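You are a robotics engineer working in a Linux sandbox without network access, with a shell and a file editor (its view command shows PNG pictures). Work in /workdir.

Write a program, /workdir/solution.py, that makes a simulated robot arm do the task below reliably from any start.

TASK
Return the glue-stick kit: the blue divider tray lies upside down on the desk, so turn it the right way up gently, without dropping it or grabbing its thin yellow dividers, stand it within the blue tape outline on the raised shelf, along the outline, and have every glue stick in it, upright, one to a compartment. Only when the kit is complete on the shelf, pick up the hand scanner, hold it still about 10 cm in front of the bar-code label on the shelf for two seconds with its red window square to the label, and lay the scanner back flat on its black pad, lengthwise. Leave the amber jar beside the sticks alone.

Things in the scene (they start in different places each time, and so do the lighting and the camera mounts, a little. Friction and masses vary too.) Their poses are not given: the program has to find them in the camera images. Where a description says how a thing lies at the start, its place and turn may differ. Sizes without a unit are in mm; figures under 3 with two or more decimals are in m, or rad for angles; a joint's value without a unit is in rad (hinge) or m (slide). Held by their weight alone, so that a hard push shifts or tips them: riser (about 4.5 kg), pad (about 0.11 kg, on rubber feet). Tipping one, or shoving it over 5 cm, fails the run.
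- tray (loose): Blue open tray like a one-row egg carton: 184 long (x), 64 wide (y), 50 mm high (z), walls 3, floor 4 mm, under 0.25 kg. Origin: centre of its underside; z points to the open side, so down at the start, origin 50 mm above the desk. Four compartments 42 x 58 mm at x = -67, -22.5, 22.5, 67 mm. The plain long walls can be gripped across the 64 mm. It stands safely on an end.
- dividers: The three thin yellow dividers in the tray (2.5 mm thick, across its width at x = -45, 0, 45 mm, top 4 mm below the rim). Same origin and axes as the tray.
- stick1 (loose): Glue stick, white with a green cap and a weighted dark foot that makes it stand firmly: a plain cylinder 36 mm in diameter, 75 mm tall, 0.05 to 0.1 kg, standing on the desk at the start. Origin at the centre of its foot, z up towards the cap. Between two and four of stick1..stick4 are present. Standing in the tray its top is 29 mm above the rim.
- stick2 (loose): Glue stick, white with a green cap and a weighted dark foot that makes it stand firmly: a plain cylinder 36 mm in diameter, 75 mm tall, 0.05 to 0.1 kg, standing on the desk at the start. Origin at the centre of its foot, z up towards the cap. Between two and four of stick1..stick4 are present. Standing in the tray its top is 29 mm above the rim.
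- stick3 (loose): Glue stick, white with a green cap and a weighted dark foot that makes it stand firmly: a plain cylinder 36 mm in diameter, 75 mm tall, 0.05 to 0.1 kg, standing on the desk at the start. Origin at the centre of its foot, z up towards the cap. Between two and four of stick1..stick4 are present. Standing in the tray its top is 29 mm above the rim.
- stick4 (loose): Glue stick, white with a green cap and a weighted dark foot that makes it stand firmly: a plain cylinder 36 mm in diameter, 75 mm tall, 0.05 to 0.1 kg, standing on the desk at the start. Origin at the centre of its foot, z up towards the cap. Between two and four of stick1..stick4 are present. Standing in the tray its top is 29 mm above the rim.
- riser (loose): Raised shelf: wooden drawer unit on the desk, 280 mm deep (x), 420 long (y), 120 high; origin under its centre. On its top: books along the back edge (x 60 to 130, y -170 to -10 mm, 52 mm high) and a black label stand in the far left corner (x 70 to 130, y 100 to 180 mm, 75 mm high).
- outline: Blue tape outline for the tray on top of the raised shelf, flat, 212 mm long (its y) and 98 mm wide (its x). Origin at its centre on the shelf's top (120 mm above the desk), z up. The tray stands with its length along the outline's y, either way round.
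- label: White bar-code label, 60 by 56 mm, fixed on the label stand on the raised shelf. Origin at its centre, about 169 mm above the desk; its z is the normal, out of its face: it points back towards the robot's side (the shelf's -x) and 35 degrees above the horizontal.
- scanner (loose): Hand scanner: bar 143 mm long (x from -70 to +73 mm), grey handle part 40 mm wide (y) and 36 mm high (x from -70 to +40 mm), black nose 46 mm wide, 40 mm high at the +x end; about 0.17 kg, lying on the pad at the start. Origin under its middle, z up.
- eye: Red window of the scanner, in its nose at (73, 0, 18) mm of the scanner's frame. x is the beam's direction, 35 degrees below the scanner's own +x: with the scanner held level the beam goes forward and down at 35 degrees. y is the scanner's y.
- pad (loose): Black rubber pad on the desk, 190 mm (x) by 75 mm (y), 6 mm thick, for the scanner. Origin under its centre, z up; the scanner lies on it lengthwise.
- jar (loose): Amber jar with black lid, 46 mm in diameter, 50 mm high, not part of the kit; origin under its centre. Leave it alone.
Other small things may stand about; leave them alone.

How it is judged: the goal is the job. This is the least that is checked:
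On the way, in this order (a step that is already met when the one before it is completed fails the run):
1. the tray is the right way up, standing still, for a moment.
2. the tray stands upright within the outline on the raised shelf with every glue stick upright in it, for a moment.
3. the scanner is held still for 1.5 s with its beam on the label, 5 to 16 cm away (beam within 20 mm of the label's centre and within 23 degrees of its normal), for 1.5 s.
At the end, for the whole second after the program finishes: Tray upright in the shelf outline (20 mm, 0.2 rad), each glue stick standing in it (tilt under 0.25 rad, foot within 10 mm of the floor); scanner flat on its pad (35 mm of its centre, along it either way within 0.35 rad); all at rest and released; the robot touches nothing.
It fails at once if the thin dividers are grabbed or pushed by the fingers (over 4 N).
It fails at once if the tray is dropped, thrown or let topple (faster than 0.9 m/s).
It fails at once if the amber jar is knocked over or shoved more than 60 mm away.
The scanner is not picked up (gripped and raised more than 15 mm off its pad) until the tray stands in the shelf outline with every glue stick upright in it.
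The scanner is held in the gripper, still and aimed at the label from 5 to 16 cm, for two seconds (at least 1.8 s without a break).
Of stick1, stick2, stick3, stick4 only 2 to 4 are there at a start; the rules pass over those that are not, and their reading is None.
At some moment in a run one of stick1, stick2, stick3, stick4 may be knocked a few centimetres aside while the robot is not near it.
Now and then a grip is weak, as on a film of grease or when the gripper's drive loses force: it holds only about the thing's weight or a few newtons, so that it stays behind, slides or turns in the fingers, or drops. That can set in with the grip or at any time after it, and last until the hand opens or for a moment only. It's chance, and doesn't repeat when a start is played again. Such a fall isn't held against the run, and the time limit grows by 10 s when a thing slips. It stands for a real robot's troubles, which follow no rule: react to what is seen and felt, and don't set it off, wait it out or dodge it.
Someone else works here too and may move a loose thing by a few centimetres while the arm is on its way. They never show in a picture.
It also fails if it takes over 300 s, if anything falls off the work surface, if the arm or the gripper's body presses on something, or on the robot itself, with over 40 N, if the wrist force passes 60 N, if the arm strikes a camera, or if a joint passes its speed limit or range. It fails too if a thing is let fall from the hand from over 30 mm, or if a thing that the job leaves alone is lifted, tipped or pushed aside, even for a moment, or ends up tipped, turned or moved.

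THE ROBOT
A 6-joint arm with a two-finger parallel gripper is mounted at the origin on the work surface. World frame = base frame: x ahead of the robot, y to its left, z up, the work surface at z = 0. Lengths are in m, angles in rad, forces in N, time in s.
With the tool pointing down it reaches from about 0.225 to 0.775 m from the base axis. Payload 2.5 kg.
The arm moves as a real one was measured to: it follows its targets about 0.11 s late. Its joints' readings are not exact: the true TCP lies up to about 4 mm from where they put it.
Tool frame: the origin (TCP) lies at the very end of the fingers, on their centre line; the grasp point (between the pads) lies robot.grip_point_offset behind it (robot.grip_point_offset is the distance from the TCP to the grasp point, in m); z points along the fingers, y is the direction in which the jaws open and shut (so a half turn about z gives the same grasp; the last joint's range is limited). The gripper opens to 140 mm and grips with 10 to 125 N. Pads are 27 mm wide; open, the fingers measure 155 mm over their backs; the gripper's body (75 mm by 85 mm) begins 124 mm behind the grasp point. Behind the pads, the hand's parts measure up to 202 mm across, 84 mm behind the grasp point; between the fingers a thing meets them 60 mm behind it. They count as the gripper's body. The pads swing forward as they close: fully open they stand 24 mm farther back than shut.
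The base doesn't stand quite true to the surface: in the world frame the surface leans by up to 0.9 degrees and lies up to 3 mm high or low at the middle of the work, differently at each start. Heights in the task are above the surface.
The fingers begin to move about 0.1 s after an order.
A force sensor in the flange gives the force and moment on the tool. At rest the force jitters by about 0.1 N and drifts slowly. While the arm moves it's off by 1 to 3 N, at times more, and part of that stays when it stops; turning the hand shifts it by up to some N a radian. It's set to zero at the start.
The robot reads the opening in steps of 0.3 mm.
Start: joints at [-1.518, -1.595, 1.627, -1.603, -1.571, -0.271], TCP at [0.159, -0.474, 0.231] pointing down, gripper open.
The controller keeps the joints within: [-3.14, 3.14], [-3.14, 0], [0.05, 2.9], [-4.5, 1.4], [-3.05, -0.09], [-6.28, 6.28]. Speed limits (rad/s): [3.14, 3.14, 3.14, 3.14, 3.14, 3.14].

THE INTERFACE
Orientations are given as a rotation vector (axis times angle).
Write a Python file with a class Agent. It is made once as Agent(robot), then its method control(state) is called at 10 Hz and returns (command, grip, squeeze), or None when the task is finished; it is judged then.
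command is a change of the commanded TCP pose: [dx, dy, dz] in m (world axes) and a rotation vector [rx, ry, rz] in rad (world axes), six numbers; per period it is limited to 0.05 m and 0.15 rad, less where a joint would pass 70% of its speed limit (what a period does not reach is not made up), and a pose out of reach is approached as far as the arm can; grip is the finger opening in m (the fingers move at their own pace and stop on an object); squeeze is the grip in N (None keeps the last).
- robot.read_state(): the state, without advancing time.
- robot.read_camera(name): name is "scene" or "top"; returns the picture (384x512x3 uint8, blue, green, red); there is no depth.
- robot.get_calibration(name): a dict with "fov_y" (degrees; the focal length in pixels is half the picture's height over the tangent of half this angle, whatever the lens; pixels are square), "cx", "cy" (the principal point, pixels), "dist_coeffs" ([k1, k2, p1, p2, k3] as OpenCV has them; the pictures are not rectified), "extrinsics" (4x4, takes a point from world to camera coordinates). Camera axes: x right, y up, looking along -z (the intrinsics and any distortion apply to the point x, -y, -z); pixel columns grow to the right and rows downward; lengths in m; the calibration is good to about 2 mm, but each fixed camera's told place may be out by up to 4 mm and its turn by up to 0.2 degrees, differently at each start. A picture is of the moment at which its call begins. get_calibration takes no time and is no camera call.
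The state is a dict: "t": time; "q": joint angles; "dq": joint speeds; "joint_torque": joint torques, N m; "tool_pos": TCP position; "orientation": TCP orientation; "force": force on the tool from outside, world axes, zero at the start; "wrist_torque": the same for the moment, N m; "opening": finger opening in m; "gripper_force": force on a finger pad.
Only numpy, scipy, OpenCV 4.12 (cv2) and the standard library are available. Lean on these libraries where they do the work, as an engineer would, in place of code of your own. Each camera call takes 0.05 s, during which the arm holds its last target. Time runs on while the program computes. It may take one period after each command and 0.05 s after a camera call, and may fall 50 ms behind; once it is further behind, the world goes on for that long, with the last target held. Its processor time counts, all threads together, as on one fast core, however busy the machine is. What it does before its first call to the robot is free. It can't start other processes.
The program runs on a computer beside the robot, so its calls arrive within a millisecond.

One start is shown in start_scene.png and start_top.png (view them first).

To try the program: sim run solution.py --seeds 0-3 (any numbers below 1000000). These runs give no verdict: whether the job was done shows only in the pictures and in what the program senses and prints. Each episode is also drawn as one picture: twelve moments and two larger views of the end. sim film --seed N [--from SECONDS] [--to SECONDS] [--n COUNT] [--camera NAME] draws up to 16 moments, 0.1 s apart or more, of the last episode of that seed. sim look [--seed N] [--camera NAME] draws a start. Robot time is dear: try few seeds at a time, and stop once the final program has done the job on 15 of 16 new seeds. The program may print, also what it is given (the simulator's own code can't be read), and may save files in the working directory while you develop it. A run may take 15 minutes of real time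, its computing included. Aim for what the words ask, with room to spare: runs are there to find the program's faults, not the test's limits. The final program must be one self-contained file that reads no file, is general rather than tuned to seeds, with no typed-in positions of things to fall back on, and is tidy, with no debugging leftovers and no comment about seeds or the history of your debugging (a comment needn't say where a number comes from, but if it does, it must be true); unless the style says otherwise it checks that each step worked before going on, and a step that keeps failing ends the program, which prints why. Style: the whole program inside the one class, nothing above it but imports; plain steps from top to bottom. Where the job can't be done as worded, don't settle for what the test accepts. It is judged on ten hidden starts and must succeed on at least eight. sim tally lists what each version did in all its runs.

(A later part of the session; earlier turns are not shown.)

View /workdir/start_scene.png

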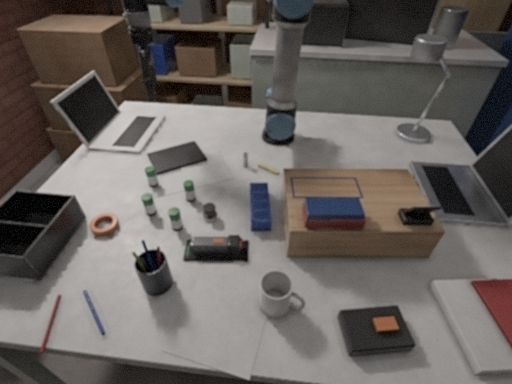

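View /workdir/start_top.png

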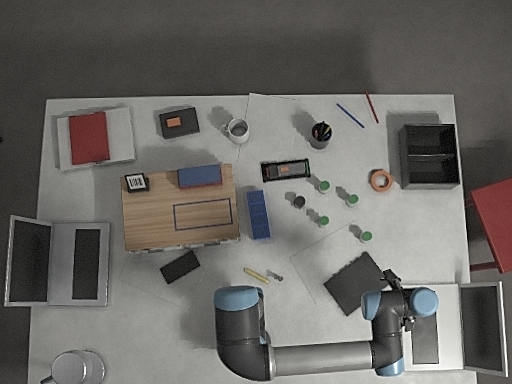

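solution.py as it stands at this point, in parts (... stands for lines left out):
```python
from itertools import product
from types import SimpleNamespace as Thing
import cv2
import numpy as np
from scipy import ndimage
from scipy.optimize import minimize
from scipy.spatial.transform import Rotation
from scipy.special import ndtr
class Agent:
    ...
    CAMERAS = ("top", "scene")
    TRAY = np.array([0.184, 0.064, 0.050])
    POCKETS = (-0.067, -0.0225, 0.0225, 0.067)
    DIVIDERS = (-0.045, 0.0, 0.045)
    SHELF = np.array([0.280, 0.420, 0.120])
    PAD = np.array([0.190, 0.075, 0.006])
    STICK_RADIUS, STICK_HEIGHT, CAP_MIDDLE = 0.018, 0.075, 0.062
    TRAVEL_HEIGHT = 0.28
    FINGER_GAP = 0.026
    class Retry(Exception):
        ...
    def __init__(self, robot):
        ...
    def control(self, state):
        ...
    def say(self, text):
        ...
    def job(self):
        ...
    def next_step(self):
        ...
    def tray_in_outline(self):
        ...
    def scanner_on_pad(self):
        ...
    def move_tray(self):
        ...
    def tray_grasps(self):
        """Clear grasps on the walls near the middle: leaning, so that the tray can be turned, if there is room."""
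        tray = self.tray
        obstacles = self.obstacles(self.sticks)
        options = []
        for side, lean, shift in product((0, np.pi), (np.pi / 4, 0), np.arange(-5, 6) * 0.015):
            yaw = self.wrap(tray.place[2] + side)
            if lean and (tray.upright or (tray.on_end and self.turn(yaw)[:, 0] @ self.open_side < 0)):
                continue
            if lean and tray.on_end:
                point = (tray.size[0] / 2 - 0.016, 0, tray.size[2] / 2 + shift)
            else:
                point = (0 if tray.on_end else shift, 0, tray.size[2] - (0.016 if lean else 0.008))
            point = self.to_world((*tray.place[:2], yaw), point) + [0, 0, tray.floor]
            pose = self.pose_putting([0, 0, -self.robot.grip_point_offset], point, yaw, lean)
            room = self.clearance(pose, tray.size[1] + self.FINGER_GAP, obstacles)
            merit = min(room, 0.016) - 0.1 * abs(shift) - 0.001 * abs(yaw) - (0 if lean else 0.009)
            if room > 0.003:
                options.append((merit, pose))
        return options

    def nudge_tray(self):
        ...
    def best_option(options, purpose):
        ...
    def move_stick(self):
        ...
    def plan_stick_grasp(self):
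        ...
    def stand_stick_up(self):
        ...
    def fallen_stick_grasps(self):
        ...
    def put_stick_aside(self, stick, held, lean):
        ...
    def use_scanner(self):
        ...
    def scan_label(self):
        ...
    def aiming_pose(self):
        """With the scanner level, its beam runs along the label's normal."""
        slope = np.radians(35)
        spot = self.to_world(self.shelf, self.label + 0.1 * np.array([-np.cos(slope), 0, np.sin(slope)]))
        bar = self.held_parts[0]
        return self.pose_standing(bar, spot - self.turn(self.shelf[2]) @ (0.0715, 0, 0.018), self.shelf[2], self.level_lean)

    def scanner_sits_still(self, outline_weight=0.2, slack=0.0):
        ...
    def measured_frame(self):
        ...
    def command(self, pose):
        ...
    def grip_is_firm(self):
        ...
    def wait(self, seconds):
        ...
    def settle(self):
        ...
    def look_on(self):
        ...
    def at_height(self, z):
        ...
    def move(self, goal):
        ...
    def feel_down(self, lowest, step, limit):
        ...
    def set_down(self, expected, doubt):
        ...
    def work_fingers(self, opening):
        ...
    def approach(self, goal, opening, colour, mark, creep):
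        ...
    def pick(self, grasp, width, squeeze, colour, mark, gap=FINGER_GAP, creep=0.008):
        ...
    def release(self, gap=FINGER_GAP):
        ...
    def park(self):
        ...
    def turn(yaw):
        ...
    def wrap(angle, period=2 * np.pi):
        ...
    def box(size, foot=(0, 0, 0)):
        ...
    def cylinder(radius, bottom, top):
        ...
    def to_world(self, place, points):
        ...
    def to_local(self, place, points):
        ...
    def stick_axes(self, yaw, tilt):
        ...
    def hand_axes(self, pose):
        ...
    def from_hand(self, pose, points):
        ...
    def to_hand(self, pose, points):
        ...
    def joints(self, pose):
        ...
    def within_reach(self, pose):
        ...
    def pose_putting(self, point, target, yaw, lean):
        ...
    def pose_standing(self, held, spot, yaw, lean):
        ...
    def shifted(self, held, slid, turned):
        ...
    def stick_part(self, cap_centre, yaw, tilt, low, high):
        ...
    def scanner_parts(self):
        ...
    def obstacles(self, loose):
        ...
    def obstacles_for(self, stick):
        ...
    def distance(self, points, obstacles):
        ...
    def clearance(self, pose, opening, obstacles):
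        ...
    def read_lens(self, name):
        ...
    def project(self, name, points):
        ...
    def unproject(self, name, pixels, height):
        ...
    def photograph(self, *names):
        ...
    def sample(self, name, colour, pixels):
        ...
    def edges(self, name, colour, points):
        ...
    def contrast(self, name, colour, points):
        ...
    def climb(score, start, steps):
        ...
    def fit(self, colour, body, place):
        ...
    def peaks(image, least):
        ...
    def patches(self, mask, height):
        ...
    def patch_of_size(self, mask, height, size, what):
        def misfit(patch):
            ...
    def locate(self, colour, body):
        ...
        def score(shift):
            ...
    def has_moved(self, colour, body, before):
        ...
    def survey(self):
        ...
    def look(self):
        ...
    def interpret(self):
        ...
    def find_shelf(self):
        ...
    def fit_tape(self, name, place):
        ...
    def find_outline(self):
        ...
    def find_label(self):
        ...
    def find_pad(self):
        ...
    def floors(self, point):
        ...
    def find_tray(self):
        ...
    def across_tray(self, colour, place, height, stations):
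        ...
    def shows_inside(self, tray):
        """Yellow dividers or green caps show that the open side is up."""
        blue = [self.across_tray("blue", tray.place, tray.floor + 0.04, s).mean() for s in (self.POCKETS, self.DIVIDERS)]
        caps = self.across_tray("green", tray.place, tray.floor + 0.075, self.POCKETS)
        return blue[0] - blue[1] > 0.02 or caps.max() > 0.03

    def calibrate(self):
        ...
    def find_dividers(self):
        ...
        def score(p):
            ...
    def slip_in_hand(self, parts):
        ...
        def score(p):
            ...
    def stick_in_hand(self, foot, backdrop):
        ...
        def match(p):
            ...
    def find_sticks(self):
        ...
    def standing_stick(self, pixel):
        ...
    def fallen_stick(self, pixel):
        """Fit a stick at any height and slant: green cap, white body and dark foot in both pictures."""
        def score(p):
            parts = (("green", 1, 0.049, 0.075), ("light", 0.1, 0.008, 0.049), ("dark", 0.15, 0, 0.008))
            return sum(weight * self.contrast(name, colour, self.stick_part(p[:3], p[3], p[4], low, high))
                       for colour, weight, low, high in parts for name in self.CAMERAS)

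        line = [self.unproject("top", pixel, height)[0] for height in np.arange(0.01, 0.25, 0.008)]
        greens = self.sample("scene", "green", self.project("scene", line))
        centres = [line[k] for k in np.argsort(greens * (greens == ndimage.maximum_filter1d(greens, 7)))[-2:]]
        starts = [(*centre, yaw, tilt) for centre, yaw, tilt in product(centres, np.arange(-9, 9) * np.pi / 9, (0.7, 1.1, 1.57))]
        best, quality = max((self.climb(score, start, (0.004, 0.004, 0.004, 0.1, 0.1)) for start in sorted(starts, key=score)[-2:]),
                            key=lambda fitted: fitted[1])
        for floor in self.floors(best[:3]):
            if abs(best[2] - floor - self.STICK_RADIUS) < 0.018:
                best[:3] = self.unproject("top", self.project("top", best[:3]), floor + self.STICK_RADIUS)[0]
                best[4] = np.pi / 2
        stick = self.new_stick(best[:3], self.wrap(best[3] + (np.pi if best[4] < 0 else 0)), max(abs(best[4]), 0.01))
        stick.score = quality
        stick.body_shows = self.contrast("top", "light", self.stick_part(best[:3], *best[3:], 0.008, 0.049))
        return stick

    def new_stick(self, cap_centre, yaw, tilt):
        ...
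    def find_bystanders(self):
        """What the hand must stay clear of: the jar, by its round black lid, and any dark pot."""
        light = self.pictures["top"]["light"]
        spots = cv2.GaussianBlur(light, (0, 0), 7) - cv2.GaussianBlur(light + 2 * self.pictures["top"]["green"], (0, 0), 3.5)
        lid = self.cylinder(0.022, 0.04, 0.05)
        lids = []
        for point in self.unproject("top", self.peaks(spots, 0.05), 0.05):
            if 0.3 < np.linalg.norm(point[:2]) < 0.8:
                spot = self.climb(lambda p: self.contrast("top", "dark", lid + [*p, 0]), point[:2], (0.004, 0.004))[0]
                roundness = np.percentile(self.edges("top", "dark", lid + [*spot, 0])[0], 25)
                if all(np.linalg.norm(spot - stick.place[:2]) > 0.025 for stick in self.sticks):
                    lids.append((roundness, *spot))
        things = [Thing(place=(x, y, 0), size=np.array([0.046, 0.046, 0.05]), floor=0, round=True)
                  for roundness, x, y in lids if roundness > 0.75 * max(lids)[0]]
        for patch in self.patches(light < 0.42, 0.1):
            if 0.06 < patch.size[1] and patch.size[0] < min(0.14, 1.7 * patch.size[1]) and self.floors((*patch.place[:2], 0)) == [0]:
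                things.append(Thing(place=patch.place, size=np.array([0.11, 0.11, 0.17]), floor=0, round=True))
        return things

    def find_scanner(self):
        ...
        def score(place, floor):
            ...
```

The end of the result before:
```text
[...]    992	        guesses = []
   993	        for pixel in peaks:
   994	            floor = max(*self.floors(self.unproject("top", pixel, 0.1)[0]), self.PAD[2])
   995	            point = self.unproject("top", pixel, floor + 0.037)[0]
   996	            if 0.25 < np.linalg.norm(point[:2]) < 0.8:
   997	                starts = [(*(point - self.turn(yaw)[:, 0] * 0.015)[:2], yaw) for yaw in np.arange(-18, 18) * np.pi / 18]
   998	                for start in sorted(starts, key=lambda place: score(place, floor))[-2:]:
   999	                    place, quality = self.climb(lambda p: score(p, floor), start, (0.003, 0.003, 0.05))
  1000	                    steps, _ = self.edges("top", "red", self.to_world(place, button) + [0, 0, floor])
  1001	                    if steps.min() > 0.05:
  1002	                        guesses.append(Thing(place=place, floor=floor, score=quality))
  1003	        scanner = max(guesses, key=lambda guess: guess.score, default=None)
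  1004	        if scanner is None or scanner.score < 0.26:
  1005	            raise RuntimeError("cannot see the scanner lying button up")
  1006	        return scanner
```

```bash
cd /workdir && awk 'length>120{print NR": "$0}' solution.py; sed -n 766,793p solution.py; cat ed.py
```

```text
101:         return abs(along) < 0.02 and abs(across) < 0.015 and abs(self.wrap(self.scanner.place[2] - self.pad[2], np.pi)) < 0.15
109:         grasp = yield from self.pick(self.best_option(self.tray_grasps(), "grasp the tray"), tray.size[1], 35, "cool", corners)
329:         return self.pose_standing(bar, spot - self.turn(self.shelf[2]) @ (0.0715, 0, 0.018), self.shelf[2], self.level_lean)
333:         slid, turned, score = yield from self.slip_in_hand(zip(("dark", "red", "red"), (outline_weight, 1, 1), self.held_parts))
420:         """Come down at a thing if its coloured mark has not moved, creeping where the fingertips may meet the surface."""
554:         fixed = [Thing(place=(*self.to_world(self.shelf, (*at, 0))[:2], self.shelf[2]), size=np.array(size), floor=0, round=False)
581:         wide = np.interp(back, stations, (half + 0.008, half + 0.014, half + 0.03, max(half + 0.031, 0.068), 0.068, 0.045, 0.06))
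623:         """For each side of a convex body's silhouette: how much more colour lies inside than outside, and its length."""
686:         """Whether a body has left its place; if it was there after all at the last alarm, the arm's shadow is allowed for."""
800:                 drift = np.r_[tray.place[:2] - self.tray.place[:2], 0.1 * self.wrap(tray.place[2] - self.tray.place[2], np.pi)]
811:         blue = [self.across_tray("blue", tray.place, tray.floor + 0.04, s).mean() for s in (self.POCKETS, self.DIVIDERS)]
853:             return sum(weight * self.contrast("scene", colour, self.from_hand(self.pose, self.shifted(points, p[:2], p[2])))
928:             shift = self.climb(lambda p: self.contrast("scene", "green", stick.cap + [*p, 0]), (0, 0), (0.005, 0.003))[0]
943:         starts = [(*centre, yaw, tilt) for centre, yaw, tilt in product(centres, np.arange(-9, 9) * np.pi / 9, (0.7, 1.1, 1.57))]
944:         best, quality = max((self.climb(score, start, (0.004, 0.004, 0.004, 0.1, 0.1)) for start in sorted(starts, key=score)[-2:]),
958:         return Thing(place=np.array([*body[:, :2].mean(axis=0), yaw]), size=size, floor=body[:, 2].min(), round=not tilt,
965:         spots = cv2.GaussianBlur(light, (0, 0), 7) - cv2.GaussianBlur(light + 2 * self.pictures["top"]["green"], (0, 0), 3.5)
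977:             if 0.06 < patch.size[1] and patch.size[0] < min(0.14, 1.7 * patch.size[1]) and self.floors((*patch.place[:2], 0)) == [0]:
987:             return sum(weight * self.contrast("top", colour, self.to_world(place, part) + [0, 0, floor]) for weight, colour, part

    def find_tray(self):
        """Try the tray on each of its faces on every blue patch, against both pictures."""
        mask = (self.pictures["top"]["blue"] > 0.05).astype(np.uint8)
        books = self.project("top", self.to_world(self.shelf, self.box((0.08, 0.17, 0.052), (0.095, -0.09, 0.12))))
        cv2.fillConvexPoly(mask, cv2.convexHull(books.round().astype(np.int32)), 0)
        mask = cv2.morphologyEx(mask, cv2.MORPH_OPEN, np.ones((2, 2)))
        mask = cv2.morphologyEx(mask, cv2.MORPH_CLOSE, cv2.getStructuringElement(cv2.MORPH_ELLIPSE, (15, 15)))
        starts = [(self.tray.size, self.tray.floor, self.tray.place)] if self.tray else []
        for patch in self.patches(mask, 0.0):
            if patch.area < 0.002:
                continue
            pixel = self.project("top", (*patch.place[:2], 0))
            for order, turned in (([0, 1, 2], 0), ([0, 2, 1], 0), *(([2, 1, 0], k * np.pi / 4) for k in range(4))):
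                size = self.TRAY[order]
                for floor in self.floors(self.unproject("top", pixel, 0.06 + size[2] / 2)[0]):
                    x, y, _ = self.unproject("top", pixel, floor + size[2] / 2)[0]
                    starts.append((size, floor, (x, y, patch.place[2] + turned)))
        guesses = []
        for size, floor, start in starts:
            body = self.box(size, (0, 0, floor))
            place, score = self.fit("cool", body, start)
            placed = self.to_world(place, body)
            shift = self.locate("cool", placed).clip(-0.015, 0.015)
            score += self.contrast("scene", "cool", placed + [*shift, 0])
            guesses.append(Thing(size=size, floor=floor, round=False, body=body, place=place, score=score))
        tray = max(guesses, key=lambda guess: guess.score, default=None)
        if tray is None or tray.score < 0.13:
class Ed:
    def __enter__(s): s.s=open('solution.py').read(); return s
    def __exit__(s,e,*a):
        if e is None: open('solution.py','w').write(s.s)
    def rep(s,a,b):
        assert s.s.count(a)==1,(s.s.count(a),a); s.s=s.s.replace(a,b)
    def fn(s,name,new):
        import re
        i=s.s.index(f"    def {name}(");m=re.compile(r"\n    (def |@|# ---|class )").search(s.s,i+5)
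        j=m.start()+1 if m else len(s.s)
        s.s=s.s[:i]+(new.strip('\n')+('\n\n' if m else '\n') if new else '')+s.s[j:]
```

```bash
cd /workdir && cp solution.py pre_tidy.py && cat > tidy.py <<'EOF'
from ed import Ed
with Ed() as e:
    e.rep("""        return abs(along) < 0.02 and abs(across) < 0.015 and abs(self.wrap(self.scanner.place[2] - self.pad[2], np.pi)) < 0.15
""","""        askew = self.wrap(self.scanner.place[2] - self.pad[2], np.pi)
        return abs(along) < 0.02 and abs(across) < 0.015 and abs(askew) < 0.15
""")
    e.rep("""        grasp = yield from self.pick(self.best_option(self.tray_grasps(), "grasp the tray"), tray.size[1], 35, "cool", corners)
""","""        grasp = self.best_option(self.tray_grasps(), "grasp the tray")
        grasp = yield from self.pick(grasp, tray.size[1], 35, "cool", corners)
""")
    e.rep('''"""Clear grasps on the walls near the middle: leaning, so that the tray can be turned, if there is room."""''',
          '''"""Grasps on the tray's walls that have room, with their merits; only a leaning one can turn the tray."""''')
    e.rep("""        bar = self.held_parts[0]
        return self.pose_standing(bar, spot - self.turn(self.shelf[2]) @ (0.0715, 0, 0.018), self.shelf[2], self.level_lean)
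""","""        under_bar = spot - self.turn(self.shelf[2]) @ (0.0715, 0, 0.018)
        return self.pose_standing(self.held_parts[0], under_bar, self.shelf[2], self.level_lean)
""")
    e.rep("""        slid, turned, score = yield from self.slip_in_hand(zip(("dark", "red", "red"), (outline_weight, 1, 1), self.held_parts))
""","""        parts = zip(("dark", "red", "red"), (outline_weight, 1, 1), self.held_parts)
        slid, turned, score = yield from self.slip_in_hand(parts)
""")
    e.rep('''Come down at a thing if its coloured mark has not moved, creeping where the fingertips may meet the surface.''',
          '''Come down at a thing unless its coloured mark has moved, creeping where the fingertips may touch.''')
    e.rep("""        fixed = [Thing(place=(*self.to_world(self.shelf, (*at, 0))[:2], self.shelf[2]), size=np.array(size), floor=0, round=False)
                 for at, size in fixed]
""","""        fixed = [Thing(place=(*self.to_world(self.shelf, (*at, 0))[:2], self.shelf[2]), size=np.array(size),
                       floor=0, round=False) for at, size in fixed]
""")
    e.rep("""        wide = np.interp(back, stations, (half + 0.008, half + 0.014, half + 0.03, max(half + 0.031, 0.068), 0.068, 0.045, 0.06))
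""","""        knuckles = max(half + 0.031, 0.068)
        wide = np.interp(back, stations, (half + 0.008, half + 0.014, half + 0.03, knuckles, 0.068, 0.045, 0.06))
""")
    e.rep("For each side of a convex body's silhouette: how much more colour lies inside than outside, and its length.",
          "For each side of a convex body's silhouette: the colour inside less that outside, and its length.")
    e.rep("Whether a body has left its place; if it was there after all at the last alarm, the arm's shadow is allowed for.",
          "Whether a body has left its place. After a false alarm about it, the arm's shadow is allowed for.")
    e.rep("""                drift = np.r_[tray.place[:2] - self.tray.place[:2], 0.1 * self.wrap(tray.place[2] - self.tray.place[2], np.pi)]
""","""                drift = tray.place - self.tray.place
                drift[2] = 0.1 * self.wrap(drift[2], np.pi)
""")
    e.rep("""        blue = [self.across_tray("blue", tray.place, tray.floor + 0.04, s).mean() for s in (self.POCKETS, self.DIVIDERS)]
""","""        pockets, dividers = (self.across_tray("blue", tray.place, tray.floor + 0.04, stations).mean()
                             for stations in (self.POCKETS, self.DIVIDERS))
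""")
    e.rep("return blue[0] - blue[1] > 0.02","return pockets - dividers > 0.02")
    e.rep("""            return sum(weight * self.contrast("scene", colour, self.from_hand(self.pose, self.shifted(points, p[:2], p[2])))
                       for colour, weight, points in parts) * (1 - 2 * np.hypot(p[0], p[1]))
""","""            total = 0.0
            for colour, weight, points in parts:
                body = self.from_hand(self.pose, self.shifted(points, p[:2], p[2]))
                total += weight * self.contrast("scene", colour, body)
            return total * (1 - 2 * np.hypot(p[0], p[1]))
""")
    e.rep("""            shift = self.climb(lambda p: self.contrast("scene", "green", stick.cap + [*p, 0]), (0, 0), (0.005, 0.003))[0]
""","""            shift = self.climb(lambda p: self.contrast("scene", "green", stick.cap + [*p, 0]),
                               (0, 0), (0.005, 0.003))[0]
""")
    e.rep("""        starts = [(*centre, yaw, tilt) for centre, yaw, tilt in product(centres, np.arange(-9, 9) * np.pi / 9, (0.7, 1.1, 1.57))]
        best, quality = max((self.climb(score, start, (0.004, 0.004, 0.004, 0.1, 0.1)) for start in sorted(starts, key=score)[-2:]),
                            key=lambda fitted: fitted[1])
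""","""        slants = product(np.arange(-9, 9) * np.pi / 9, (0.7, 1.1, 1.57))
        starts = sorted(((*centre, *slant) for centre, slant in product(centres, slants)), key=score)[-2:]
        best = max((self.climb(score, start, (0.004, 0.004, 0.004, 0.1, 0.1)) for start in starts),
                   key=lambda fitted: fitted[1])[0]
""")
    e.rep("        stick.score = quality\n","")
    e.rep("""        return Thing(place=np.array([*body[:, :2].mean(axis=0), yaw]), size=size, floor=body[:, 2].min(), round=not tilt,
                     standing=not tilt,""","""        return Thing(place=np.array([*body[:, :2].mean(axis=0), yaw]), size=size, floor=body[:, 2].min(),
                     round=not tilt, standing=not tilt,""")
    e.rep("""        light = self.pictures["top"]["light"]
        spots = cv2.GaussianBlur(light, (0, 0), 7) - cv2.GaussianBlur(light + 2 * self.pictures["top"]["green"], (0, 0), 3.5)
""","""        light, green = self.pictures["top"]["light"], self.pictures["top"]["green"]
        spots = cv2.GaussianBlur(light, (0, 0), 7) - cv2.GaussianBlur(light + 2 * green, (0, 0), 3.5)
""")
    e.rep("""            if 0.06 < patch.size[1] and patch.size[0] < min(0.14, 1.7 * patch.size[1]) and self.floors((*patch.place[:2], 0)) == [0]:
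""","""            pot_sized = patch.size[1] > 0.06 and patch.size[0] < min(0.14, 1.7 * patch.size[1])
            if pot_sized and self.floors((*patch.place[:2], 0)) == [0]:
""")
    e.rep("""            return sum(weight * self.contrast("top", colour, self.to_world(place, part) + [0, 0, floor]) for weight, colour, part
                       in ((2, "red", button), (2, "red", window), (0.5, "light", handle)))
""","""            return sum(weight * self.contrast("top", colour, self.to_world(place, part) + [0, 0, floor])
                       for weight, colour, part in ((2, "red", button), (2, "red", window), (0.5, "light", handle)))
""")
EOF
python3 tidy.py && awk 'length>120{print NR": "$0}' solution.py; grep -n -i "dbg\|seed\|debug" solution.py; python3 -m pyflakes solution.py 2>&1 | head; python3 -c "import solution"; 
mkdir -p final; for s in 300 301 302 303; do (sim run solution.py --seeds $s > final/$s.txt 2>&1 &) ; done; sleep 5; while pgrep -f "sim run" >/dev/null; do sleep 5; done; tail -n 40 final/30[0-3].txt
```

```text
==> final/300.txt <==

==> final/301.txt <==

==> final/302.txt <==

==> final/303.txt <==
```

```bash
cd /workdir && which pgrep; ps aux | grep -c "sim"; sleep 240; tail -n 40 final/30[0-3].txt
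```

```text
/sbin/pgrep
5
==> final/300.txt <==
seed 300: ran (141.82 s, 8.22 s of it while the program computed)
  peaks (forces smoothed over 0.04 s; joint_speed as a share of its limit): {'wrist_N': 10.32, 'joint_speed': 0.54}; upsets: ['tray was moved 15 mm at 5.4 s']
  printed:
      0.0 s  move_tray
      6.5 s  it has been moved
     11.2 s  move_tray
     36.6 s  move_tray
     61.0 s  move_stick
     84.1 s  move_stick
    107.1 s  use_scanner
    138.9 s  done: 2 sticks in the tray, label scanned, scanner on its pad
seed 300 drawn, picture: /workdir/pics/film_91_300.png
1 run

==> final/301.txt <==
seed 301: ran (185.42 s, 12.52 s of it while the program computed)
  peaks (forces smoothed over 0.04 s; joint_speed as a share of its limit): {'wrist_N': 12.35, 'joint_speed': 0.53}; upsets: ['tray was moved 23 mm at 4.3 s']
  printed:
      0.0 s  move_tray
      6.1 s  it has been moved
      9.6 s  move_tray
     33.0 s  move_tray
     57.4 s  move_stick
     81.0 s  move_stick
    103.6 s  move_stick
    126.6 s  move_stick
    149.1 s  use_scanner
    181.8 s  done: 4 sticks in the tray, label scanned, scanner on its pad
seed 301 drawn, picture: /workdir/pics/film_92_301.png
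1 run

==> final/302.txt <==
seed 302: ran (200.79 s, 16.44 s of it while the program computed)
  peaks (forces smoothed over 0.04 s; joint_speed as a share of its limit): {'wrist_N': 12.46, 'joint_speed': 0.53}; upsets: ['tray was moved 35 mm at 4.5 s']
  printed:
      0.0 s  move_tray
      6.4 s  it has been moved
     10.1 s  move_tray
     14.8 s  it has been moved
     18.4 s  move_tray
     41.3 s  move_tray
     68.1 s  move_stick
     91.8 s  move_stick
    115.0 s  move_stick
    138.6 s  move_stick
    146.8 s  the grip is weak: setting down and gripping again
    163.3 s  use_scanner
    196.7 s  done: 4 sticks in the tray, label scanned, scanner on its pad
seed 302 drawn, picture: /workdir/pics/film_93_302.png
1 run

==> final/303.txt <==
seed 303: ran (184.57 s, 13.62 s of it while the program computed)
  peaks (forces smoothed over 0.04 s; joint_speed as a share of its limit): {'wrist_N': 12.98, 'joint_speed': 0.53}; upsets: ['stick4 knocked at 64.5 s']
  printed:
      0.0 s  move_tray
     25.5 s  move_tray
     52.3 s  move_stick
     61.0 s  the grip is weak: setting down and gripping again
     78.5 s  move_stick
    101.8 s  move_stick
    124.8 s  move_stick
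    148.4 s  use_scanner
    180.9 s  done: 4 sticks in the tray, label scanned, scanner on its pad
seed 303 drawn, picture: /workdir/pics/film_94_303.png
1 run
```

View /workdir/pics/film_91_300.png

View /workdir/pics/film_93_302.png

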